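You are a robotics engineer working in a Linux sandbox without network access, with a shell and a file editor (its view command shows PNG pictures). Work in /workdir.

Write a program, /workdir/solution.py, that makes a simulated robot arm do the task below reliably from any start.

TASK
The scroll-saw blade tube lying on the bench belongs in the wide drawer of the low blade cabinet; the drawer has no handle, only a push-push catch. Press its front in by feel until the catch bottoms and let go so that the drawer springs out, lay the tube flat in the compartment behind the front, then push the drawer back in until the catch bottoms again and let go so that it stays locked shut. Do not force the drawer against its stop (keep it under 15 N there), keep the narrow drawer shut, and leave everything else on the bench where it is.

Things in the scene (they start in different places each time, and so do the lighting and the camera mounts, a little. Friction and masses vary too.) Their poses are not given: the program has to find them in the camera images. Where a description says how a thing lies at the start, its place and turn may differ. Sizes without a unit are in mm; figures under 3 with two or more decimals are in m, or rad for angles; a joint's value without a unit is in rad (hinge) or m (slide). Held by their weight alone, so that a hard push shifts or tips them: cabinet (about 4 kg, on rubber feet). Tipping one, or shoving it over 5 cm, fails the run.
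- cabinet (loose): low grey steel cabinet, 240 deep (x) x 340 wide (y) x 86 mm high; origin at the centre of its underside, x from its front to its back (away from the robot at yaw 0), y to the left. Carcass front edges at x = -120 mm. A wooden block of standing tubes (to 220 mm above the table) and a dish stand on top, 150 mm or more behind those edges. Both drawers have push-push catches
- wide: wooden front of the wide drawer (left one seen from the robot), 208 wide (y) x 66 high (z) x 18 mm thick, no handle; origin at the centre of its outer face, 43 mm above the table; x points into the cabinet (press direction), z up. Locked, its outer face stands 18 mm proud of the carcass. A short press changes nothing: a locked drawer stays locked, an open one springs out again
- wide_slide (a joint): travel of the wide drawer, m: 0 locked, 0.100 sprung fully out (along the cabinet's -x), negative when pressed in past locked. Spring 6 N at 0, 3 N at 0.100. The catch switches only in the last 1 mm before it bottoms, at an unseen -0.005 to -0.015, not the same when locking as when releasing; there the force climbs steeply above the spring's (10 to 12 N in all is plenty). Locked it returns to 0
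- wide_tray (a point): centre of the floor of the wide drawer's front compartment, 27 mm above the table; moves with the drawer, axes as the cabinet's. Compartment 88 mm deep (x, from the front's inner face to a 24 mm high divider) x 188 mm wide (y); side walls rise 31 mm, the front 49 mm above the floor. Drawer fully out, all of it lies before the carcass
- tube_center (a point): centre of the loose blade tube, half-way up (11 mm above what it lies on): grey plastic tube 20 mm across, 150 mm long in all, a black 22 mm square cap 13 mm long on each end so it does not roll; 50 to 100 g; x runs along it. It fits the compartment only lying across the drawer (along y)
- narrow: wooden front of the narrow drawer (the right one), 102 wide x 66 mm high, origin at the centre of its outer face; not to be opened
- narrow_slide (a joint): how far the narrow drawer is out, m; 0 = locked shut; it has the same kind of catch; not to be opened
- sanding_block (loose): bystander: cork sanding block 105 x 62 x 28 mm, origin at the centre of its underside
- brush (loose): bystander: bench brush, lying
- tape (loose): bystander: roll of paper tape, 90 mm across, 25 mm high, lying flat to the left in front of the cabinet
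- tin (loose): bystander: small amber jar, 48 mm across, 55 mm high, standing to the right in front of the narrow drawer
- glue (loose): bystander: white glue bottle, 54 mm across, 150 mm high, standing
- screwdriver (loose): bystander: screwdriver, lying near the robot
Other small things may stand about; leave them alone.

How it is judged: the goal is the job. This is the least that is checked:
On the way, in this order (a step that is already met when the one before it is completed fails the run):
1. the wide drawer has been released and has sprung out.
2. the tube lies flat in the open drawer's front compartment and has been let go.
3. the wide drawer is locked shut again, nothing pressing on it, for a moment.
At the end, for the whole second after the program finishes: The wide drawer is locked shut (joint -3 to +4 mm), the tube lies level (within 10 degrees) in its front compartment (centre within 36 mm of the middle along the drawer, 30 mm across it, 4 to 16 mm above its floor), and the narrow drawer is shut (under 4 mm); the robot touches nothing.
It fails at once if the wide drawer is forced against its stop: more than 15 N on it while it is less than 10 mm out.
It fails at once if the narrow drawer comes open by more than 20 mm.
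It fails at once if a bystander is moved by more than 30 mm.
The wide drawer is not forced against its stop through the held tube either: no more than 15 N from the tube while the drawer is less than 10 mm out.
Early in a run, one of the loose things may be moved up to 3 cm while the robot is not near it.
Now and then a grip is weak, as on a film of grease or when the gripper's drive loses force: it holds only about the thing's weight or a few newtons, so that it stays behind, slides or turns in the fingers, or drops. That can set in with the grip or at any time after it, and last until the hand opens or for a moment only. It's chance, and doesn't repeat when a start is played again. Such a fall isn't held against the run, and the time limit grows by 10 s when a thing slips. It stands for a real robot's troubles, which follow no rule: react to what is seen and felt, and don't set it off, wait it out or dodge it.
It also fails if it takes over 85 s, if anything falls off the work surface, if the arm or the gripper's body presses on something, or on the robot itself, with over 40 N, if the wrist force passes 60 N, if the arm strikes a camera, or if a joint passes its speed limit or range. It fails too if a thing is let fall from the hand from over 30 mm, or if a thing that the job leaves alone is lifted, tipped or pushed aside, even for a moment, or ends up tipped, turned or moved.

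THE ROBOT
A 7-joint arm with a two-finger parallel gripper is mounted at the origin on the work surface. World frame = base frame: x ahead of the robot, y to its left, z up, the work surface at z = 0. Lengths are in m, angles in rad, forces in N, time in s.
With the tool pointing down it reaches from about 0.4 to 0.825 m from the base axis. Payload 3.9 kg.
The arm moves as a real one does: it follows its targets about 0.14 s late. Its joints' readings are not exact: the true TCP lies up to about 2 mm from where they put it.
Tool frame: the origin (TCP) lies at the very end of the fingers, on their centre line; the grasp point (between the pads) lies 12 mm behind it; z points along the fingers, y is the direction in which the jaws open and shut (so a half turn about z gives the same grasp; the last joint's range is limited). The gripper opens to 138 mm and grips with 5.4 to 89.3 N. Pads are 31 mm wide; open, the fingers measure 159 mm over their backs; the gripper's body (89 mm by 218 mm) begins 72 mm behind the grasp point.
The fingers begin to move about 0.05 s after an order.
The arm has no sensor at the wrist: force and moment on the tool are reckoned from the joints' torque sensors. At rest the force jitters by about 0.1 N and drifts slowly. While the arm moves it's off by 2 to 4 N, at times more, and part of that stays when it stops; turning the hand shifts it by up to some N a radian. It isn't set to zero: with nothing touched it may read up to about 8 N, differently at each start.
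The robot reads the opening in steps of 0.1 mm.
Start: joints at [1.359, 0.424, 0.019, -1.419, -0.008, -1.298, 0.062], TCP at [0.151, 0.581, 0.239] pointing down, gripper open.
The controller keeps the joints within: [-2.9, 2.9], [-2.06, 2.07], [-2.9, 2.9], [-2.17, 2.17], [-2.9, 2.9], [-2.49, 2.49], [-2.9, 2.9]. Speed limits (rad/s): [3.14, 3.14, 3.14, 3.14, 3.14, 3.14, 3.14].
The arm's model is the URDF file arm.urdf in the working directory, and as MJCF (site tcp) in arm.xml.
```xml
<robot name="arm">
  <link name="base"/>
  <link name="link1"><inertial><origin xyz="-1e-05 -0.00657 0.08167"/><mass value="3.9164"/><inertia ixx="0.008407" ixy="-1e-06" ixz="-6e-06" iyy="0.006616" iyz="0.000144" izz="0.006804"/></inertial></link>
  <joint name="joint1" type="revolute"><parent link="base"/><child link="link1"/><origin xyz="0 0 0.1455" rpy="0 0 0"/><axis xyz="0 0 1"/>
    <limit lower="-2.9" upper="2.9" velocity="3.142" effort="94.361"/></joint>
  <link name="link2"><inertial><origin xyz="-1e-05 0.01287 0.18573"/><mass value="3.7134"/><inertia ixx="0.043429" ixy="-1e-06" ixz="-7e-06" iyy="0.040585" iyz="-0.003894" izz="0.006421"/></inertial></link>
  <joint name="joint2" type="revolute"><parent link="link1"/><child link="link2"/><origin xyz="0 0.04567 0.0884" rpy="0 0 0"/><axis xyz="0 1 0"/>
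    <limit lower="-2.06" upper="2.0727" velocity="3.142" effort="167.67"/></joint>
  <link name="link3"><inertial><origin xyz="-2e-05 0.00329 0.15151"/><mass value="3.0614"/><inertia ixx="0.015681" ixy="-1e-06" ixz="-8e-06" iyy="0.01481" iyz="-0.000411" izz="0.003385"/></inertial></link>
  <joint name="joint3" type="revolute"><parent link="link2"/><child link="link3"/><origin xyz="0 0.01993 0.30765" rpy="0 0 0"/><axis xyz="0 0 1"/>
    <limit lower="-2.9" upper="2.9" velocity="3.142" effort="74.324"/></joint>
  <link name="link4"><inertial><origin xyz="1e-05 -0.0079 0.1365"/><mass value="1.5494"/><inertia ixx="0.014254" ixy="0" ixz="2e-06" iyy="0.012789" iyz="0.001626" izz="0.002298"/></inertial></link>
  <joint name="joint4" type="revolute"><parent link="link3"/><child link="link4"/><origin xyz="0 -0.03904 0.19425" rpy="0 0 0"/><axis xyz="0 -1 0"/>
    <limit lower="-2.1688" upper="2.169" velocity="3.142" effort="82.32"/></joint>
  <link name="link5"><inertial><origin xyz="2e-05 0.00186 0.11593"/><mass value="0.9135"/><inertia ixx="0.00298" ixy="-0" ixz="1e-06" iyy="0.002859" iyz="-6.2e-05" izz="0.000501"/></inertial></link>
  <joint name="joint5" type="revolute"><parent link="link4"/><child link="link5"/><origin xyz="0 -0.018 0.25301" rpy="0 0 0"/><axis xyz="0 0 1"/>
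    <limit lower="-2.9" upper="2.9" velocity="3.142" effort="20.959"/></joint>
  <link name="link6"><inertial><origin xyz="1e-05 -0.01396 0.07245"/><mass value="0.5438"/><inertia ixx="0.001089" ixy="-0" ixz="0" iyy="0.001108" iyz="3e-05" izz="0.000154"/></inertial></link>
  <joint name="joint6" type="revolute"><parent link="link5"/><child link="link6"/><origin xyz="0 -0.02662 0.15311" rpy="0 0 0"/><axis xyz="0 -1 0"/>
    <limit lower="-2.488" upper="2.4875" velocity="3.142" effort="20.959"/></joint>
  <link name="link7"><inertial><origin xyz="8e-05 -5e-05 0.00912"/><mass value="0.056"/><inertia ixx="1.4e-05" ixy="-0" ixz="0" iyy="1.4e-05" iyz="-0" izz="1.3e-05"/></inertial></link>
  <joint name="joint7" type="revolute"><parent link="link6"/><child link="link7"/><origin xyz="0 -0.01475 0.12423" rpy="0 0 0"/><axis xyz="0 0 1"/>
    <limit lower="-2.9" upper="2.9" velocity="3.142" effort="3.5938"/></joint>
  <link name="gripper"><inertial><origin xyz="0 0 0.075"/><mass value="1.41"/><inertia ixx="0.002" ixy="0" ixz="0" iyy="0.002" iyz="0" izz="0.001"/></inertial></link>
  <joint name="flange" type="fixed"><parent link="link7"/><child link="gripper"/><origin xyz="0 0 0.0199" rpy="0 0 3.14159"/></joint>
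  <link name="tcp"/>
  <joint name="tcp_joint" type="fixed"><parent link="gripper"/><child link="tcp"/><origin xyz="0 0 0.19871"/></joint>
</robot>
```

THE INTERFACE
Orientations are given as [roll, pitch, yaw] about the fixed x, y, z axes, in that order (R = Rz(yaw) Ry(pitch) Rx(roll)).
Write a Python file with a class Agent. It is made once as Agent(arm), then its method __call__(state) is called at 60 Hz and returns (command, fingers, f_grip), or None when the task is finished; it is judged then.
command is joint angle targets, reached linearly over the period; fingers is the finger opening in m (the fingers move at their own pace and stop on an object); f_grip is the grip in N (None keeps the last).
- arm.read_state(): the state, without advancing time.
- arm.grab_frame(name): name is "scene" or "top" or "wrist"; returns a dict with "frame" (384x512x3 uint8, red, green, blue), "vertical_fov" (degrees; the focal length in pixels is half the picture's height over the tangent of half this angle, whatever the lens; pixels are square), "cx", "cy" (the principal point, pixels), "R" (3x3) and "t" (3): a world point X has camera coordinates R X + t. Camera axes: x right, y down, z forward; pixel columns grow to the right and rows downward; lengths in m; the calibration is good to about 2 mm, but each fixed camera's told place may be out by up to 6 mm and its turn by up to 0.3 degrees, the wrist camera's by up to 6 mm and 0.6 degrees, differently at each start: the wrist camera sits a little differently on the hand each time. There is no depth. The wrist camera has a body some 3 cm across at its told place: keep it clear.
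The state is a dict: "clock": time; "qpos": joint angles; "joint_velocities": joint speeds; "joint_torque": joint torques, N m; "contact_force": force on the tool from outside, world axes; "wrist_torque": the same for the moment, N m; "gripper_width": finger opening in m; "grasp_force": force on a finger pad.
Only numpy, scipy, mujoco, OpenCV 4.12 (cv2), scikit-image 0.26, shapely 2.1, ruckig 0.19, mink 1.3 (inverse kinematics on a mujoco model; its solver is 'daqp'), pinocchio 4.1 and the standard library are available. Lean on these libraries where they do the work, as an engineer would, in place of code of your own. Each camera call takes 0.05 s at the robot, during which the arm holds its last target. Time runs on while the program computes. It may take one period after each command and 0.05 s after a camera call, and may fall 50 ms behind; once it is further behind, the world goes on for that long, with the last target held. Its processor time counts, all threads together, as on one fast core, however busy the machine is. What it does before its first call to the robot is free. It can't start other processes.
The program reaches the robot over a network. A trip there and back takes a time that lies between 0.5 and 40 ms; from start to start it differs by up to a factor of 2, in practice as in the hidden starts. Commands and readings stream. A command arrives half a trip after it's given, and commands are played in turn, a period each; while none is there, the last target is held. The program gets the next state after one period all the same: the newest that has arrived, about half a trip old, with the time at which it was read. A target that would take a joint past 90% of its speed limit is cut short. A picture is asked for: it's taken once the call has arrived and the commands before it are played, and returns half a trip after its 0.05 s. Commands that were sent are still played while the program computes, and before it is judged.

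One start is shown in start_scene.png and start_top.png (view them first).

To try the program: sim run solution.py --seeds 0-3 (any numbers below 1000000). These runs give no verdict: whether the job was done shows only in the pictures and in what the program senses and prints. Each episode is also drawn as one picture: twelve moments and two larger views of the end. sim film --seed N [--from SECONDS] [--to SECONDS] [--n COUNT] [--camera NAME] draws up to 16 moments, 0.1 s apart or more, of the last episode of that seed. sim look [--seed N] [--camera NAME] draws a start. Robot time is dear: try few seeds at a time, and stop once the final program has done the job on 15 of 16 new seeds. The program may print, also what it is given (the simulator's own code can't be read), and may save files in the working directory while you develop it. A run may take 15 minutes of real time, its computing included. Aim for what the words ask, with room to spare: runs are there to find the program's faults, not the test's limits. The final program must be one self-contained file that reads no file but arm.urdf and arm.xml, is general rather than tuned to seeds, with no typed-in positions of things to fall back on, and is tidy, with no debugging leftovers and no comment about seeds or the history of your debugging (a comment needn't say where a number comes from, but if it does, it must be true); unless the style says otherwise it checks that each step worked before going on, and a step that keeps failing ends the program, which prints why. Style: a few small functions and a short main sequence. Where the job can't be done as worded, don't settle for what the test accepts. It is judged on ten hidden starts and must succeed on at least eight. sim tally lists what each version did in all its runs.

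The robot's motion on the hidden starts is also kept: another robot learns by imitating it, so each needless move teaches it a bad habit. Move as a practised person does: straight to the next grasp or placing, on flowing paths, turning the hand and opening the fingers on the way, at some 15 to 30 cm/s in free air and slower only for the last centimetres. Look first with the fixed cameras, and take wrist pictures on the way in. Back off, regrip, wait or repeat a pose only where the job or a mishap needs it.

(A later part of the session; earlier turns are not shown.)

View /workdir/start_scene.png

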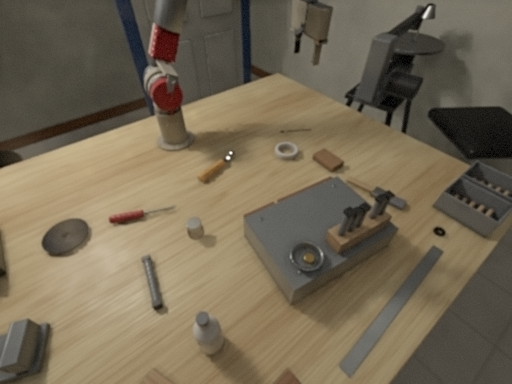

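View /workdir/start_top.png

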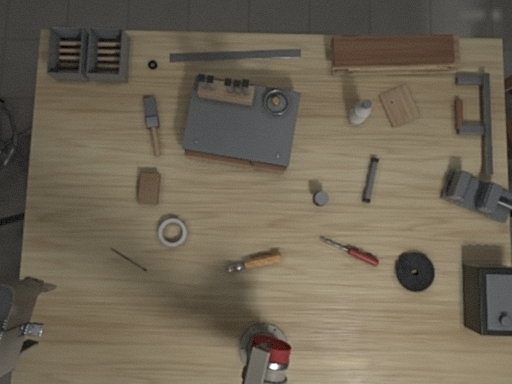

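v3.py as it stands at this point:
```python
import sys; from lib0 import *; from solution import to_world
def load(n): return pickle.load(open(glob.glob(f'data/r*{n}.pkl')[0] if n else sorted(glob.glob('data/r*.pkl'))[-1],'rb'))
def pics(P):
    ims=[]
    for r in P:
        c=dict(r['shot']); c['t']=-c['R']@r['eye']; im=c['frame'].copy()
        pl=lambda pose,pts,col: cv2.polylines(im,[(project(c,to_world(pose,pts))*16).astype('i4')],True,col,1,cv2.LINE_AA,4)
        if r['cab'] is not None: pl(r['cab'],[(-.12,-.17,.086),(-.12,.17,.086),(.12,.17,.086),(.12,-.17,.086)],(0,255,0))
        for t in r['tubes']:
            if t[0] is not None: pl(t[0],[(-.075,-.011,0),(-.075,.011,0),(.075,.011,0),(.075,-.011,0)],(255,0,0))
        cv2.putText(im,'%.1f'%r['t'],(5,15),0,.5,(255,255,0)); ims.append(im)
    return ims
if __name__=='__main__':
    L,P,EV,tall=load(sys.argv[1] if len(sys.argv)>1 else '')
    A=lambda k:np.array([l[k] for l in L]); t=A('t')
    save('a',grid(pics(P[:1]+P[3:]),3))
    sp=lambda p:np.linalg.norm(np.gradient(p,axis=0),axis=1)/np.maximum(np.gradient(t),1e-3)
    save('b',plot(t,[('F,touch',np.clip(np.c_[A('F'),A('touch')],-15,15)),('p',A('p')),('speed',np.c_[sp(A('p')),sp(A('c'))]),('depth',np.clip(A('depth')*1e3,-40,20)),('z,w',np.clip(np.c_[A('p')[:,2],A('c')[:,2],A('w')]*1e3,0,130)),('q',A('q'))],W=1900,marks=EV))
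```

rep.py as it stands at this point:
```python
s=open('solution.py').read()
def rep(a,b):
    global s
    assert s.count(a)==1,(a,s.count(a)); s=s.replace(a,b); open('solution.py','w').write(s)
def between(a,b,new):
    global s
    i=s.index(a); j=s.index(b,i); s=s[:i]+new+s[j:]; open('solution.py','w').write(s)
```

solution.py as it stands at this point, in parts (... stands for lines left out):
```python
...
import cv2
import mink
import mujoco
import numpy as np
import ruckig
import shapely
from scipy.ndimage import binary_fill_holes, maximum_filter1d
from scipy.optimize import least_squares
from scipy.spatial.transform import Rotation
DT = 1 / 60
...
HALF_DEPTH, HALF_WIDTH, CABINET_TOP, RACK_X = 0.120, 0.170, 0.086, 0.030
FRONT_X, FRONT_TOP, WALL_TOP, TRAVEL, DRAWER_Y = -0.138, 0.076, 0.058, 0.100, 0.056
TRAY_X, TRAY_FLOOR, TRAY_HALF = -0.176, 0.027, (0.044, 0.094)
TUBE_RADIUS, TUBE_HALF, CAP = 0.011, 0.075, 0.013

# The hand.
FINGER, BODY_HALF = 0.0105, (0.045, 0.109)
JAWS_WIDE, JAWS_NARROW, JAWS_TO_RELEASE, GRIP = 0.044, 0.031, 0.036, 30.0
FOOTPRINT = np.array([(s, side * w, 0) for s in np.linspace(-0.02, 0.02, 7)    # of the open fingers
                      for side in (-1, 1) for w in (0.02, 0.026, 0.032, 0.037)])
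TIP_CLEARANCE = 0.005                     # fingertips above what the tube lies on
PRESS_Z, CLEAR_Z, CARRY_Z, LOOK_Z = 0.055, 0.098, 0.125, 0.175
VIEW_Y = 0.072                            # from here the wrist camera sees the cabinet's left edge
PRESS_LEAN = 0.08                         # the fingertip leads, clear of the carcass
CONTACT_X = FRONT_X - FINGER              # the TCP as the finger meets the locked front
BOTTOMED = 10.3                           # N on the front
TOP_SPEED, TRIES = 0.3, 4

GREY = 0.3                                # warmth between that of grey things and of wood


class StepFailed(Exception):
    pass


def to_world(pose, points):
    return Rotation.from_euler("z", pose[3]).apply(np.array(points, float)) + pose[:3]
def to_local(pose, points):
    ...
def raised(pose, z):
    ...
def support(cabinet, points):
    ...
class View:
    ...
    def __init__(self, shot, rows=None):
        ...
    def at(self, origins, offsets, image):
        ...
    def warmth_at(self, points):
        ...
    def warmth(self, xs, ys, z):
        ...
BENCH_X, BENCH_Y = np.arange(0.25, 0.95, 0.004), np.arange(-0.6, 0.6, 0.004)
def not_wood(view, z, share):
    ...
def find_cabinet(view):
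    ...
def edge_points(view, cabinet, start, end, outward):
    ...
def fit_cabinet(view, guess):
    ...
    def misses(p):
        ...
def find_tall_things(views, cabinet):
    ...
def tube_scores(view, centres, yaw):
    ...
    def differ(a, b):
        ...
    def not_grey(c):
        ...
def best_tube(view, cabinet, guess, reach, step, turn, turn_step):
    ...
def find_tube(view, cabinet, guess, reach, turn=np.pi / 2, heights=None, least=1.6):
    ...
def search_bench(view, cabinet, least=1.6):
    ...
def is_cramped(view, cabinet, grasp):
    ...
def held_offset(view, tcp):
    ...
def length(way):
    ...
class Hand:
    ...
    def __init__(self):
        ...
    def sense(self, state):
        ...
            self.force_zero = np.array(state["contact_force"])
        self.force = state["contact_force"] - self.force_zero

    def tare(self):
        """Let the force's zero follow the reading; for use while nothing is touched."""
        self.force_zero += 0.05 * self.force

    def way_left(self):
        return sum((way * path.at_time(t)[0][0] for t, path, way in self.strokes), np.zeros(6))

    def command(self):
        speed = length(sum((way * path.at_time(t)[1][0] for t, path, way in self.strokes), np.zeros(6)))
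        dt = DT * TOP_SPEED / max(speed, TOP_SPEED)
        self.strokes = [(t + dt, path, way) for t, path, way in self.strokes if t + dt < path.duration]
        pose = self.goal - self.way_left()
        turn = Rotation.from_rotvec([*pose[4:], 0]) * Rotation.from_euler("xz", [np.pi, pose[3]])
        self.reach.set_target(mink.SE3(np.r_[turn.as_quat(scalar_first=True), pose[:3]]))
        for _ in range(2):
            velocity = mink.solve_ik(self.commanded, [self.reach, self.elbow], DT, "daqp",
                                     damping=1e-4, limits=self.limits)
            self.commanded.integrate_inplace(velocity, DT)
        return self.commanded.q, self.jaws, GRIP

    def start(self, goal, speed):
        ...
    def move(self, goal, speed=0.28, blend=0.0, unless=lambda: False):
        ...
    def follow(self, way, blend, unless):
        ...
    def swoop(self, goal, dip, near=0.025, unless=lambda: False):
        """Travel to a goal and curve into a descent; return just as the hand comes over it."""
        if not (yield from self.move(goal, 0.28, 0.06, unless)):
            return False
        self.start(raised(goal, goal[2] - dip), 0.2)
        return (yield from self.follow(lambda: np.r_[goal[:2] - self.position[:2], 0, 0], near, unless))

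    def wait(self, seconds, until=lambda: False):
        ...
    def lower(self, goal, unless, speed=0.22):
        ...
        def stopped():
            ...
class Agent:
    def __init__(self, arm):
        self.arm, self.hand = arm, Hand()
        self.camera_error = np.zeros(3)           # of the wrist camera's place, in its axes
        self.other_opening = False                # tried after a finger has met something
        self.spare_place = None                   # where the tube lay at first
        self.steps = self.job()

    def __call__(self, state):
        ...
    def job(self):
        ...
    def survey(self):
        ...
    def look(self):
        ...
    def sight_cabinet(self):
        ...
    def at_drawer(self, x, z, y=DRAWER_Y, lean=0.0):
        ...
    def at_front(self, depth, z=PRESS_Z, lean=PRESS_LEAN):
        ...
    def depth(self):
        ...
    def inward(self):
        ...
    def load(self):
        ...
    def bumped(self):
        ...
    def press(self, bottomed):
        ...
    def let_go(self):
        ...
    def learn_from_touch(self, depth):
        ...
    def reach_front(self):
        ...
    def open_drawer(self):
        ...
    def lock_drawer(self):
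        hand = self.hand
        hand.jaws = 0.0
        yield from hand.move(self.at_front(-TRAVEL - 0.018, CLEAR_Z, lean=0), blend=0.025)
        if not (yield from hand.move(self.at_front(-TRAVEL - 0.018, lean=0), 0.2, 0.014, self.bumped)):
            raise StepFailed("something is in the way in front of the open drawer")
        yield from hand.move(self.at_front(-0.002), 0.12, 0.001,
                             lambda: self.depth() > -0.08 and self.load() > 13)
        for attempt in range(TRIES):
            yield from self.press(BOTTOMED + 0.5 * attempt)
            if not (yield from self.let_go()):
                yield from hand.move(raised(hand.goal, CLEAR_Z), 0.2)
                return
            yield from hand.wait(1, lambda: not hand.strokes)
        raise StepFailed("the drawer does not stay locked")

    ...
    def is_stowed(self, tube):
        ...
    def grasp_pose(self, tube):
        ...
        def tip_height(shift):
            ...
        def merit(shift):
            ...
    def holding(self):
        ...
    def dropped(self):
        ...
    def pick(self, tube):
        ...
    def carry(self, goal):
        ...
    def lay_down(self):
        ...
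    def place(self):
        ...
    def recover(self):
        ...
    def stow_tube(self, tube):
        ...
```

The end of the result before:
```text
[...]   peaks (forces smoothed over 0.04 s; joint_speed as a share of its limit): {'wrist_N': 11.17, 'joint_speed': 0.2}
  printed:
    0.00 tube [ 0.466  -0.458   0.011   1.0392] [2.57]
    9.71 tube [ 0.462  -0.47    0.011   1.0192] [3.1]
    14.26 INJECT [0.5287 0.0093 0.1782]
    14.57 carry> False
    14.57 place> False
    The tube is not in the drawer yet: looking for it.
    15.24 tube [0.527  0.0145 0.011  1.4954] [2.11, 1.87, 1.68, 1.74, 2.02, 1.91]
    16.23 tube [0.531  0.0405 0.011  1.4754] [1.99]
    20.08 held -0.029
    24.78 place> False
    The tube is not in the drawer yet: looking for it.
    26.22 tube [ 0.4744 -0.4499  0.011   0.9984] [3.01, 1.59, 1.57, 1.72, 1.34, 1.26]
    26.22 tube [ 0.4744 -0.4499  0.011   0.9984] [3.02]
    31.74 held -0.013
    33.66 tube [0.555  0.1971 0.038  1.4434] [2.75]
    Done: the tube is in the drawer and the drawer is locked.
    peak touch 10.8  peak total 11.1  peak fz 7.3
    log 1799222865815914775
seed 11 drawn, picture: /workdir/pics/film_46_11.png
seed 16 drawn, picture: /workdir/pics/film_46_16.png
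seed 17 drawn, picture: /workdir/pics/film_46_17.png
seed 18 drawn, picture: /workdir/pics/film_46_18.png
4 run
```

```bash
cd /workdir; python - <<'E'
from v3 import *
o=[]
for n,k in (('40331500837',(6,14)),('65815914775',(6,13)),('40793292258',(6,10))):
    L,P,EV,_=load(n); o+=pics(P[k[0]:k[1]])
save('d',grid(o,4))
E
```

View /workdir/pics/d.png

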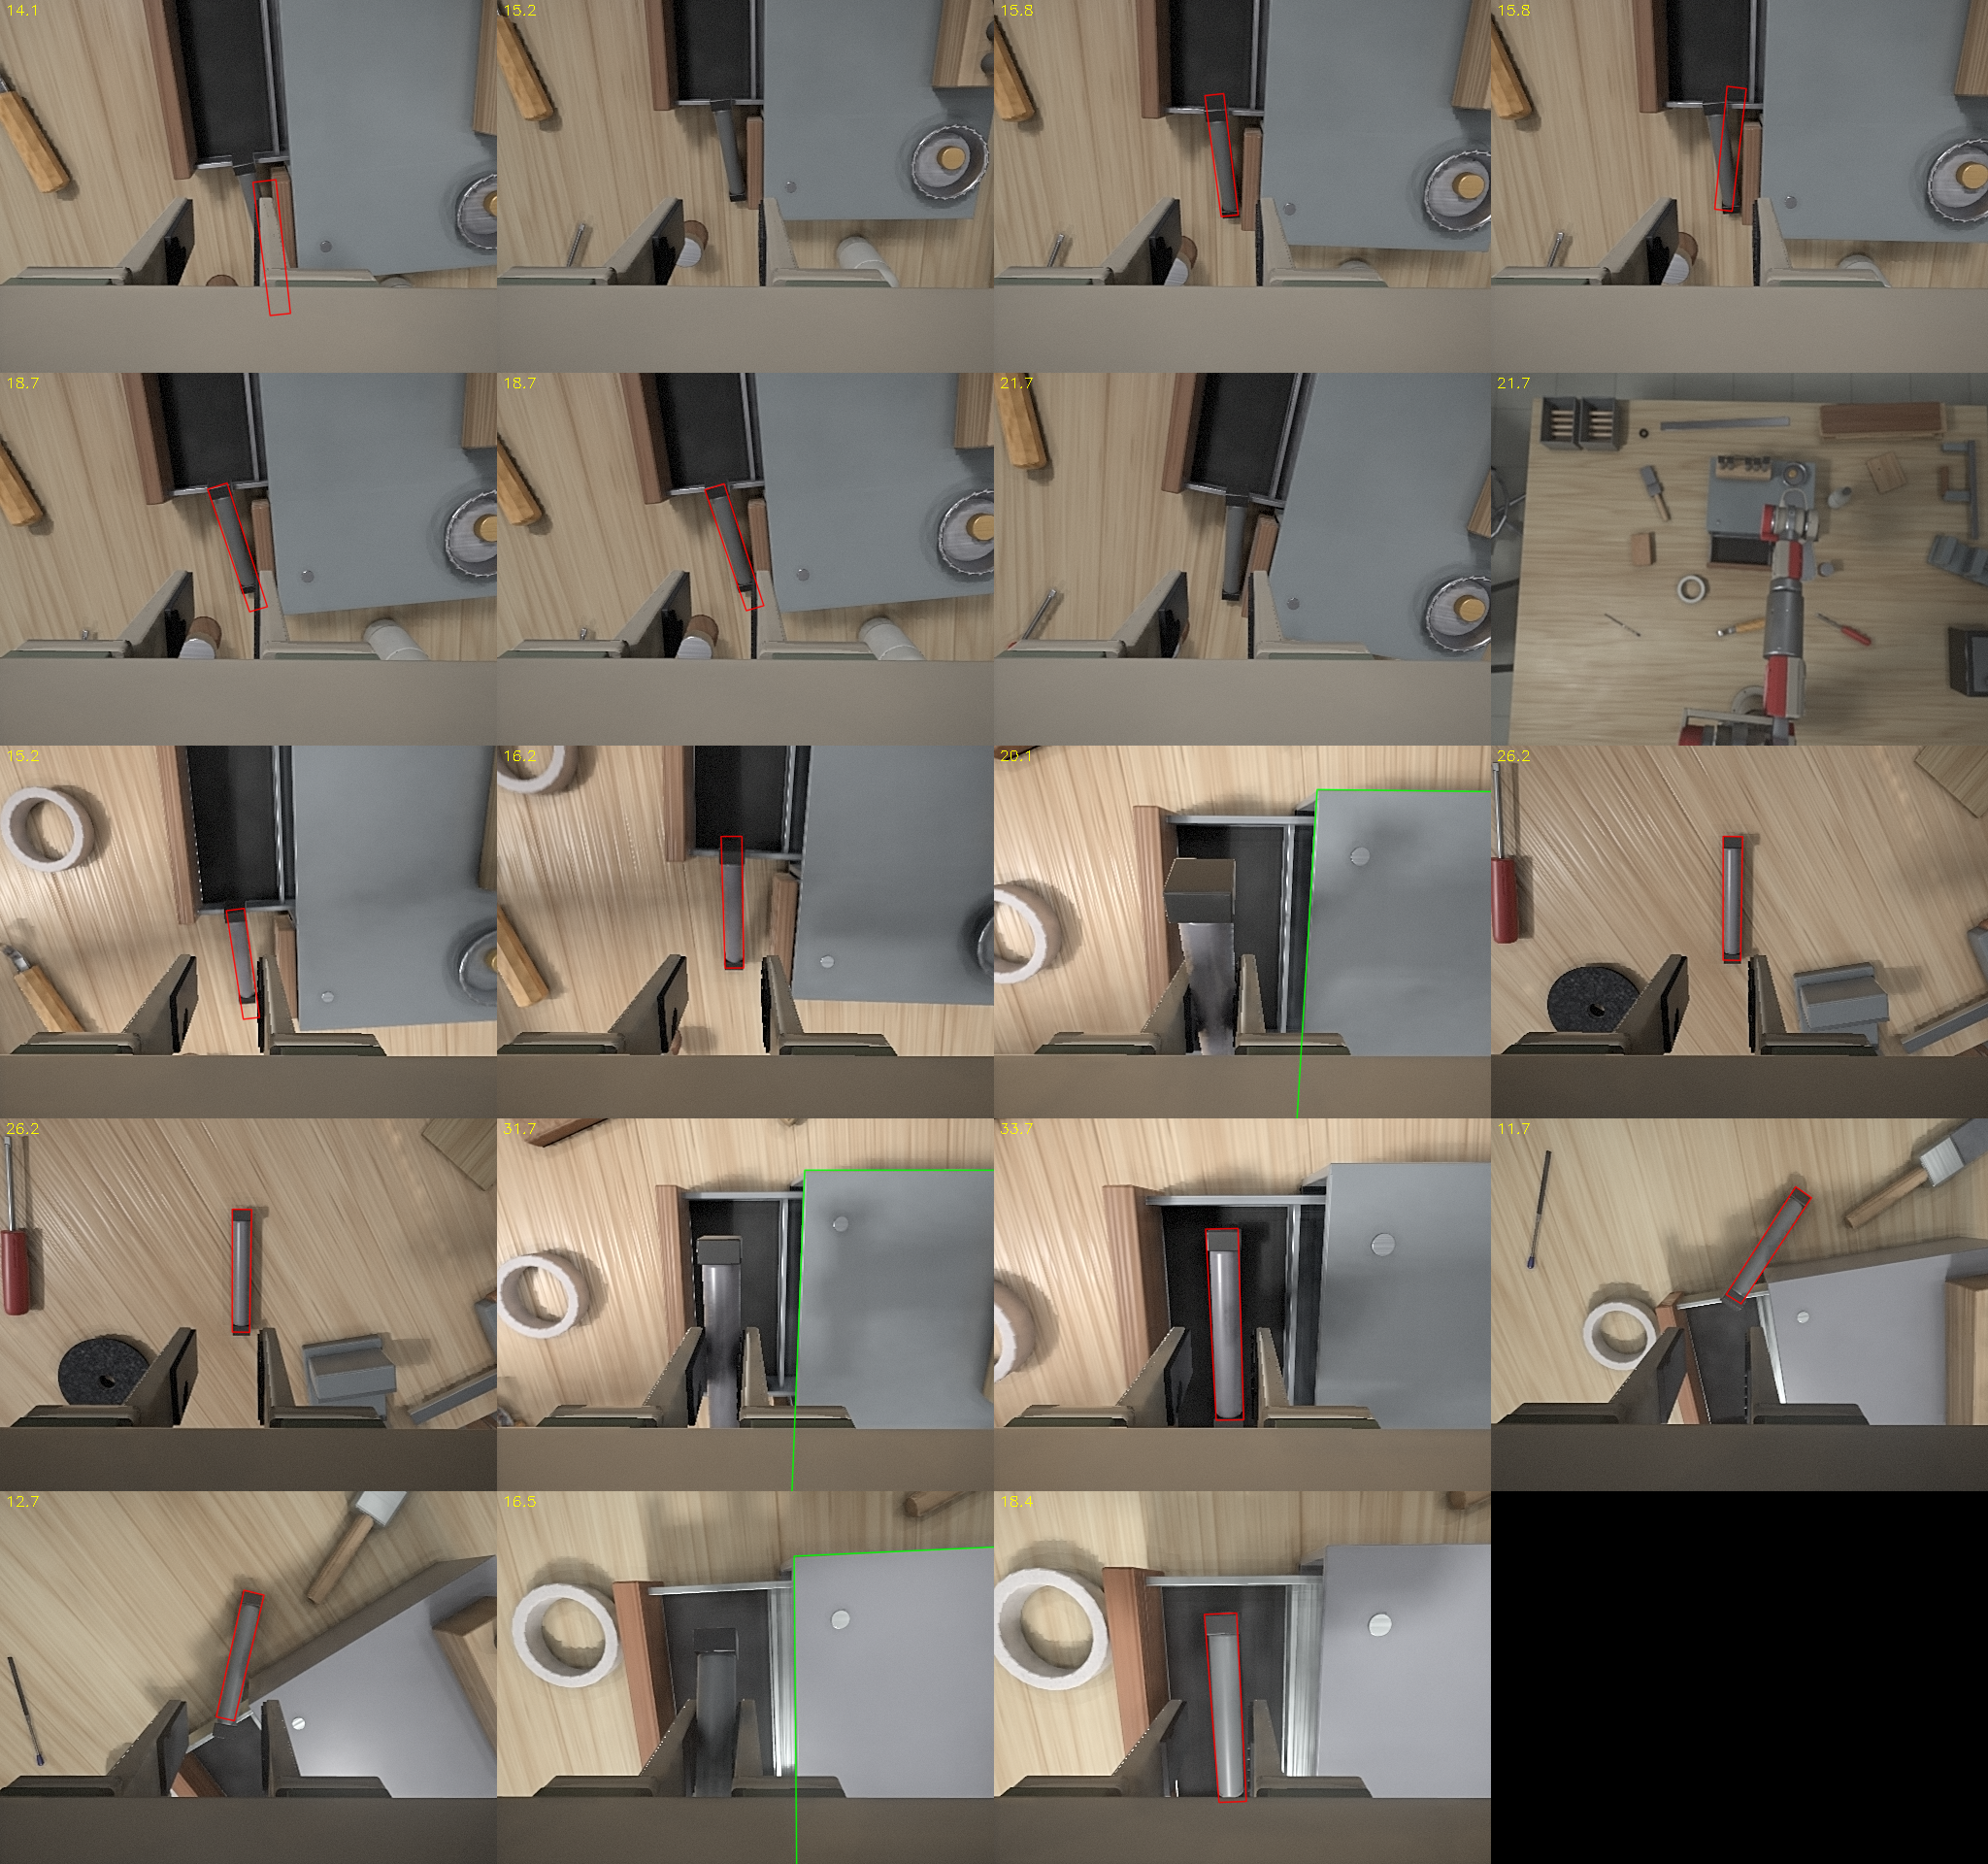

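```bash
cd /workdir; python - <<'E'
from rep import *
rep('''        speed = length(sum((way * path.at_time(t)[1][0] for t, path, way in self.strokes), np.zeros(6)))
        dt = DT * TOP_SPEED / max(speed, TOP_SPEED)
        self.strokes = [(t + dt, path, way) for t, path, way in self.strokes if t + dt < path.duration]
''','''        dt = DT * TOP_SPEED / max(length(self.way_left(derivative=1)), TOP_SPEED)
        self.strokes = [(t + dt, path, way) for t, path, way in self.strokes
                        if t + dt < path.duration]
''')
rep('''    def way_left(self):
        return sum((way * path.at_time(t)[0][0] for t, path, way in self.strokes), np.zeros(6))''','''    def way_left(self, derivative=0):
        parts = (way * path.at_time(t)[derivative][0] for t, path, way in self.strokes)
        return sum(parts, np.zeros(6))''')
rep('''        return (yield from self.follow(lambda: np.r_[goal[:2] - self.position[:2], 0, 0], near, unless))''','''        return (yield from self.follow(lambda: np.r_[(goal[:3] - self.position)[:2], 0, 0],
                                       near, unless))''')
rep('''        if not (yield from hand.move(self.at_front(-TRAVEL - 0.018, lean=0), 0.2, 0.014, self.bumped)):''','''        if not (yield from hand.move(before, 0.2, 0.014, self.bumped)):''')
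rep('''        yield from hand.move(self.at_front(-TRAVEL - 0.018, CLEAR_Z, lean=0), blend=0.025)''','''        before = self.at_front(-TRAVEL - 0.018, lean=0)
        yield from hand.move(raised(before, CLEAR_Z), blend=0.025)''')
rep('''FOOTPRINT = np.array([(s, side * w, 0) for s in np.linspace(-0.02, 0.02, 7)    # of the open fingers
                      for side in (-1, 1) for w in (0.02, 0.026, 0.032, 0.037)])
''','')
rep("TOP_SPEED, TRIES = 0.3, 4\n",'''TOP_SPEED, TRIES = 0.3, 4
# Points under and around the open fingers, in the hand's frame.
FOOTPRINT = np.array([(s, side * w, 0) for s in np.linspace(-0.02, 0.02, 7)
                      for side in (-1, 1) for w in (0.02, 0.026, 0.032, 0.037)])
''')
rep('''        self.spare_place = None ''','''        self.expected_offset = 0.0                # of the held tube's middle from the TCP
        self.spare_place = None ''')
E
awk 'length>101' solution.py; wc -l solution.py; sim run solution.py --seeds 200-207
```

```text
652 solution.py
seed 200: ran (23.69 s)
  peaks (forces smoothed over 0.04 s; joint_speed as a share of its limit): {'wrist_N': 11.33, 'joint_speed': 0.21}
  printed:
    Done: the tube is in the drawer and the drawer is locked.
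seed 201: ran (22.81 s)
  peaks (forces smoothed over 0.04 s; joint_speed as a share of its limit): {'wrist_N': 11.38, 'joint_speed': 0.34}
  printed:
    Done: the tube is in the drawer and the drawer is locked.
seed 202: ran (20.03 s, 0.05 s of it while the program computed)
  peaks (forces smoothed over 0.04 s; joint_speed as a share of its limit): {'wrist_N': 11.63, 'joint_speed': 0.62}
  printed:
    Done: the tube is in the drawer and the drawer is locked.
seed 203: ran (22.37 s)
  peaks (forces smoothed over 0.04 s; joint_speed as a share of its limit): {'wrist_N': 11.34, 'joint_speed': 0.32}
  printed:
    Done: the tube is in the drawer and the drawer is locked.
seed 204: ran (22.95 s)
  peaks (forces smoothed over 0.04 s; joint_speed as a share of its limit): {'wrist_N': 11.08, 'joint_speed': 0.2}
  printed:
    Done: the tube is in the drawer and the drawer is locked.
seed 205: ran (22.77 s)
  peaks (forces smoothed over 0.04 s; joint_speed as a share of its limit): {'wrist_N': 11.32, 'joint_speed': 0.22}
  printed:
    Done: the tube is in the drawer and the drawer is locked.
seed 206: ran (21.55 s)
  peaks (forces smoothed over 0.04 s; joint_speed as a share of its limit): {'wrist_N': 11.29, 'joint_speed': 0.21}
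  printed:
    Done: the tube is in the drawer and the drawer is locked.
seed 207: ran (22.97 s)
  peaks (forces smoothed over 0.04 s; joint_speed as a share of its limit): {'wrist_N': 11.52, 'joint_speed': 0.35}
  printed:
    Done: the tube is in the drawer and the drawer is locked.
seed 200 drawn, picture: /workdir/pics/film_54_200.png
seed 201 drawn, picture: /workdir/pics/film_54_201.png
seed 202 drawn, picture: /workdir/pics/film_54_202.png
seed 203 drawn, picture: /workdir/pics/film_54_203.png
seed 204 drawn, picture: /workdir/pics/film_54_204.png
seed 205 drawn, picture: /workdir/pics/film_54_205.png
seed 206 drawn, picture: /workdir/pics/film_54_206.png
seed 207 drawn, picture: /workdir/pics/film_54_207.png
8 run
```

View /workdir/pics/film_54_202.png

```bash
cd /workdir; sim run solution.py --seeds 208-215 | grep -v drawn
```

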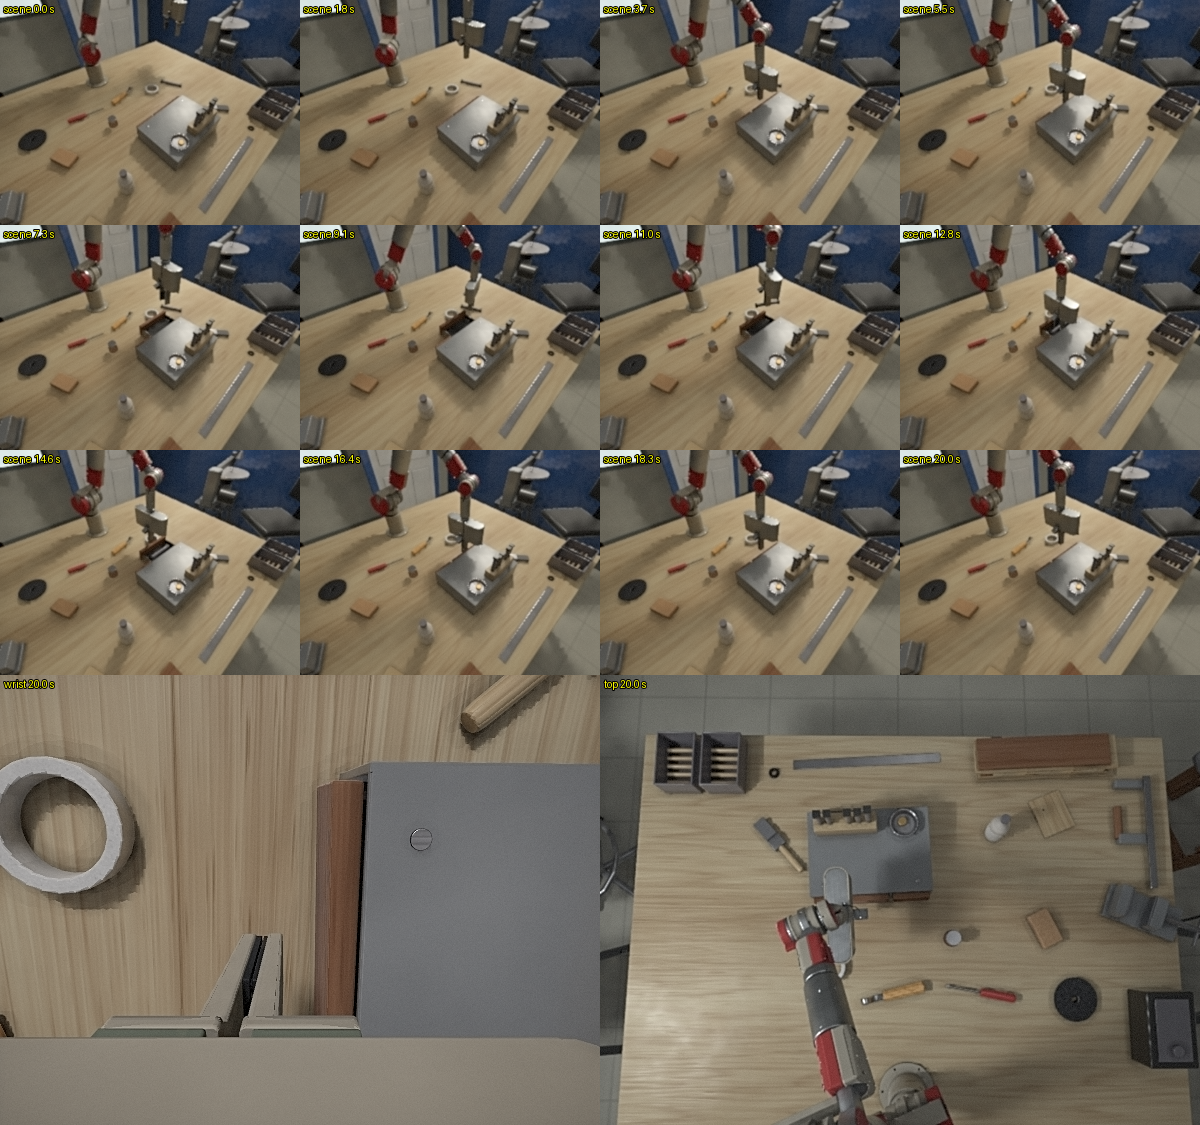

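```text
seed 208: ran (22.11 s)
  peaks (forces smoothed over 0.04 s; joint_speed as a share of its limit): {'wrist_N': 11.18, 'joint_speed': 0.28}
  printed:
    Done: the tube is in the drawer and the drawer is locked.
seed 209: ran (20.49 s)
  peaks (forces smoothed over 0.04 s; joint_speed as a share of its limit): {'wrist_N': 15.88, 'joint_speed': 0.56}
  printed:
    Done: the tube is in the drawer and the drawer is locked.
seed 210: ran (22.04 s)
  peaks (forces smoothed over 0.04 s; joint_speed as a share of its limit): {'wrist_N': 15.25, 'joint_speed': 0.24}
  printed:
    Done: the tube is in the drawer and the drawer is locked.
seed 211: ran (23.23 s)
  peaks (forces smoothed over 0.04 s; joint_speed as a share of its limit): {'wrist_N': 11.94, 'joint_speed': 0.31}
  printed:
    Done: the tube is in the drawer and the drawer is locked.
seed 212: ran (21.77 s)
  peaks (forces smoothed over 0.04 s; joint_speed as a share of its limit): {'wrist_N': 11.75, 'joint_speed': 0.43}
  printed:
    Done: the tube is in the drawer and the drawer is locked.
seed 213: ran (25.94 s, 0.06 s of it while the program computed)
  peaks (forces smoothed over 0.04 s; joint_speed as a share of its limit): {'wrist_N': 11.65, 'joint_speed': 0.21}
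  printed:
    The tube is not in the drawer yet: looking for it.
    Done: the tube is in the drawer and the drawer is locked.
seed 214: ran (21.58 s)
  peaks (forces smoothed over 0.04 s; joint_speed as a share of its limit): {'wrist_N': 11.9, 'joint_speed': 0.26}
  printed:
    Done: the tube is in the drawer and the drawer is locked.
seed 215: ran (22.92 s)
  peaks (forces smoothed over 0.04 s; joint_speed as a share of its limit): {'wrist_N': 11.67, 'joint_speed': 0.26}
  printed:
    Done: the tube is in the drawer and the drawer is locked.
8 run
```

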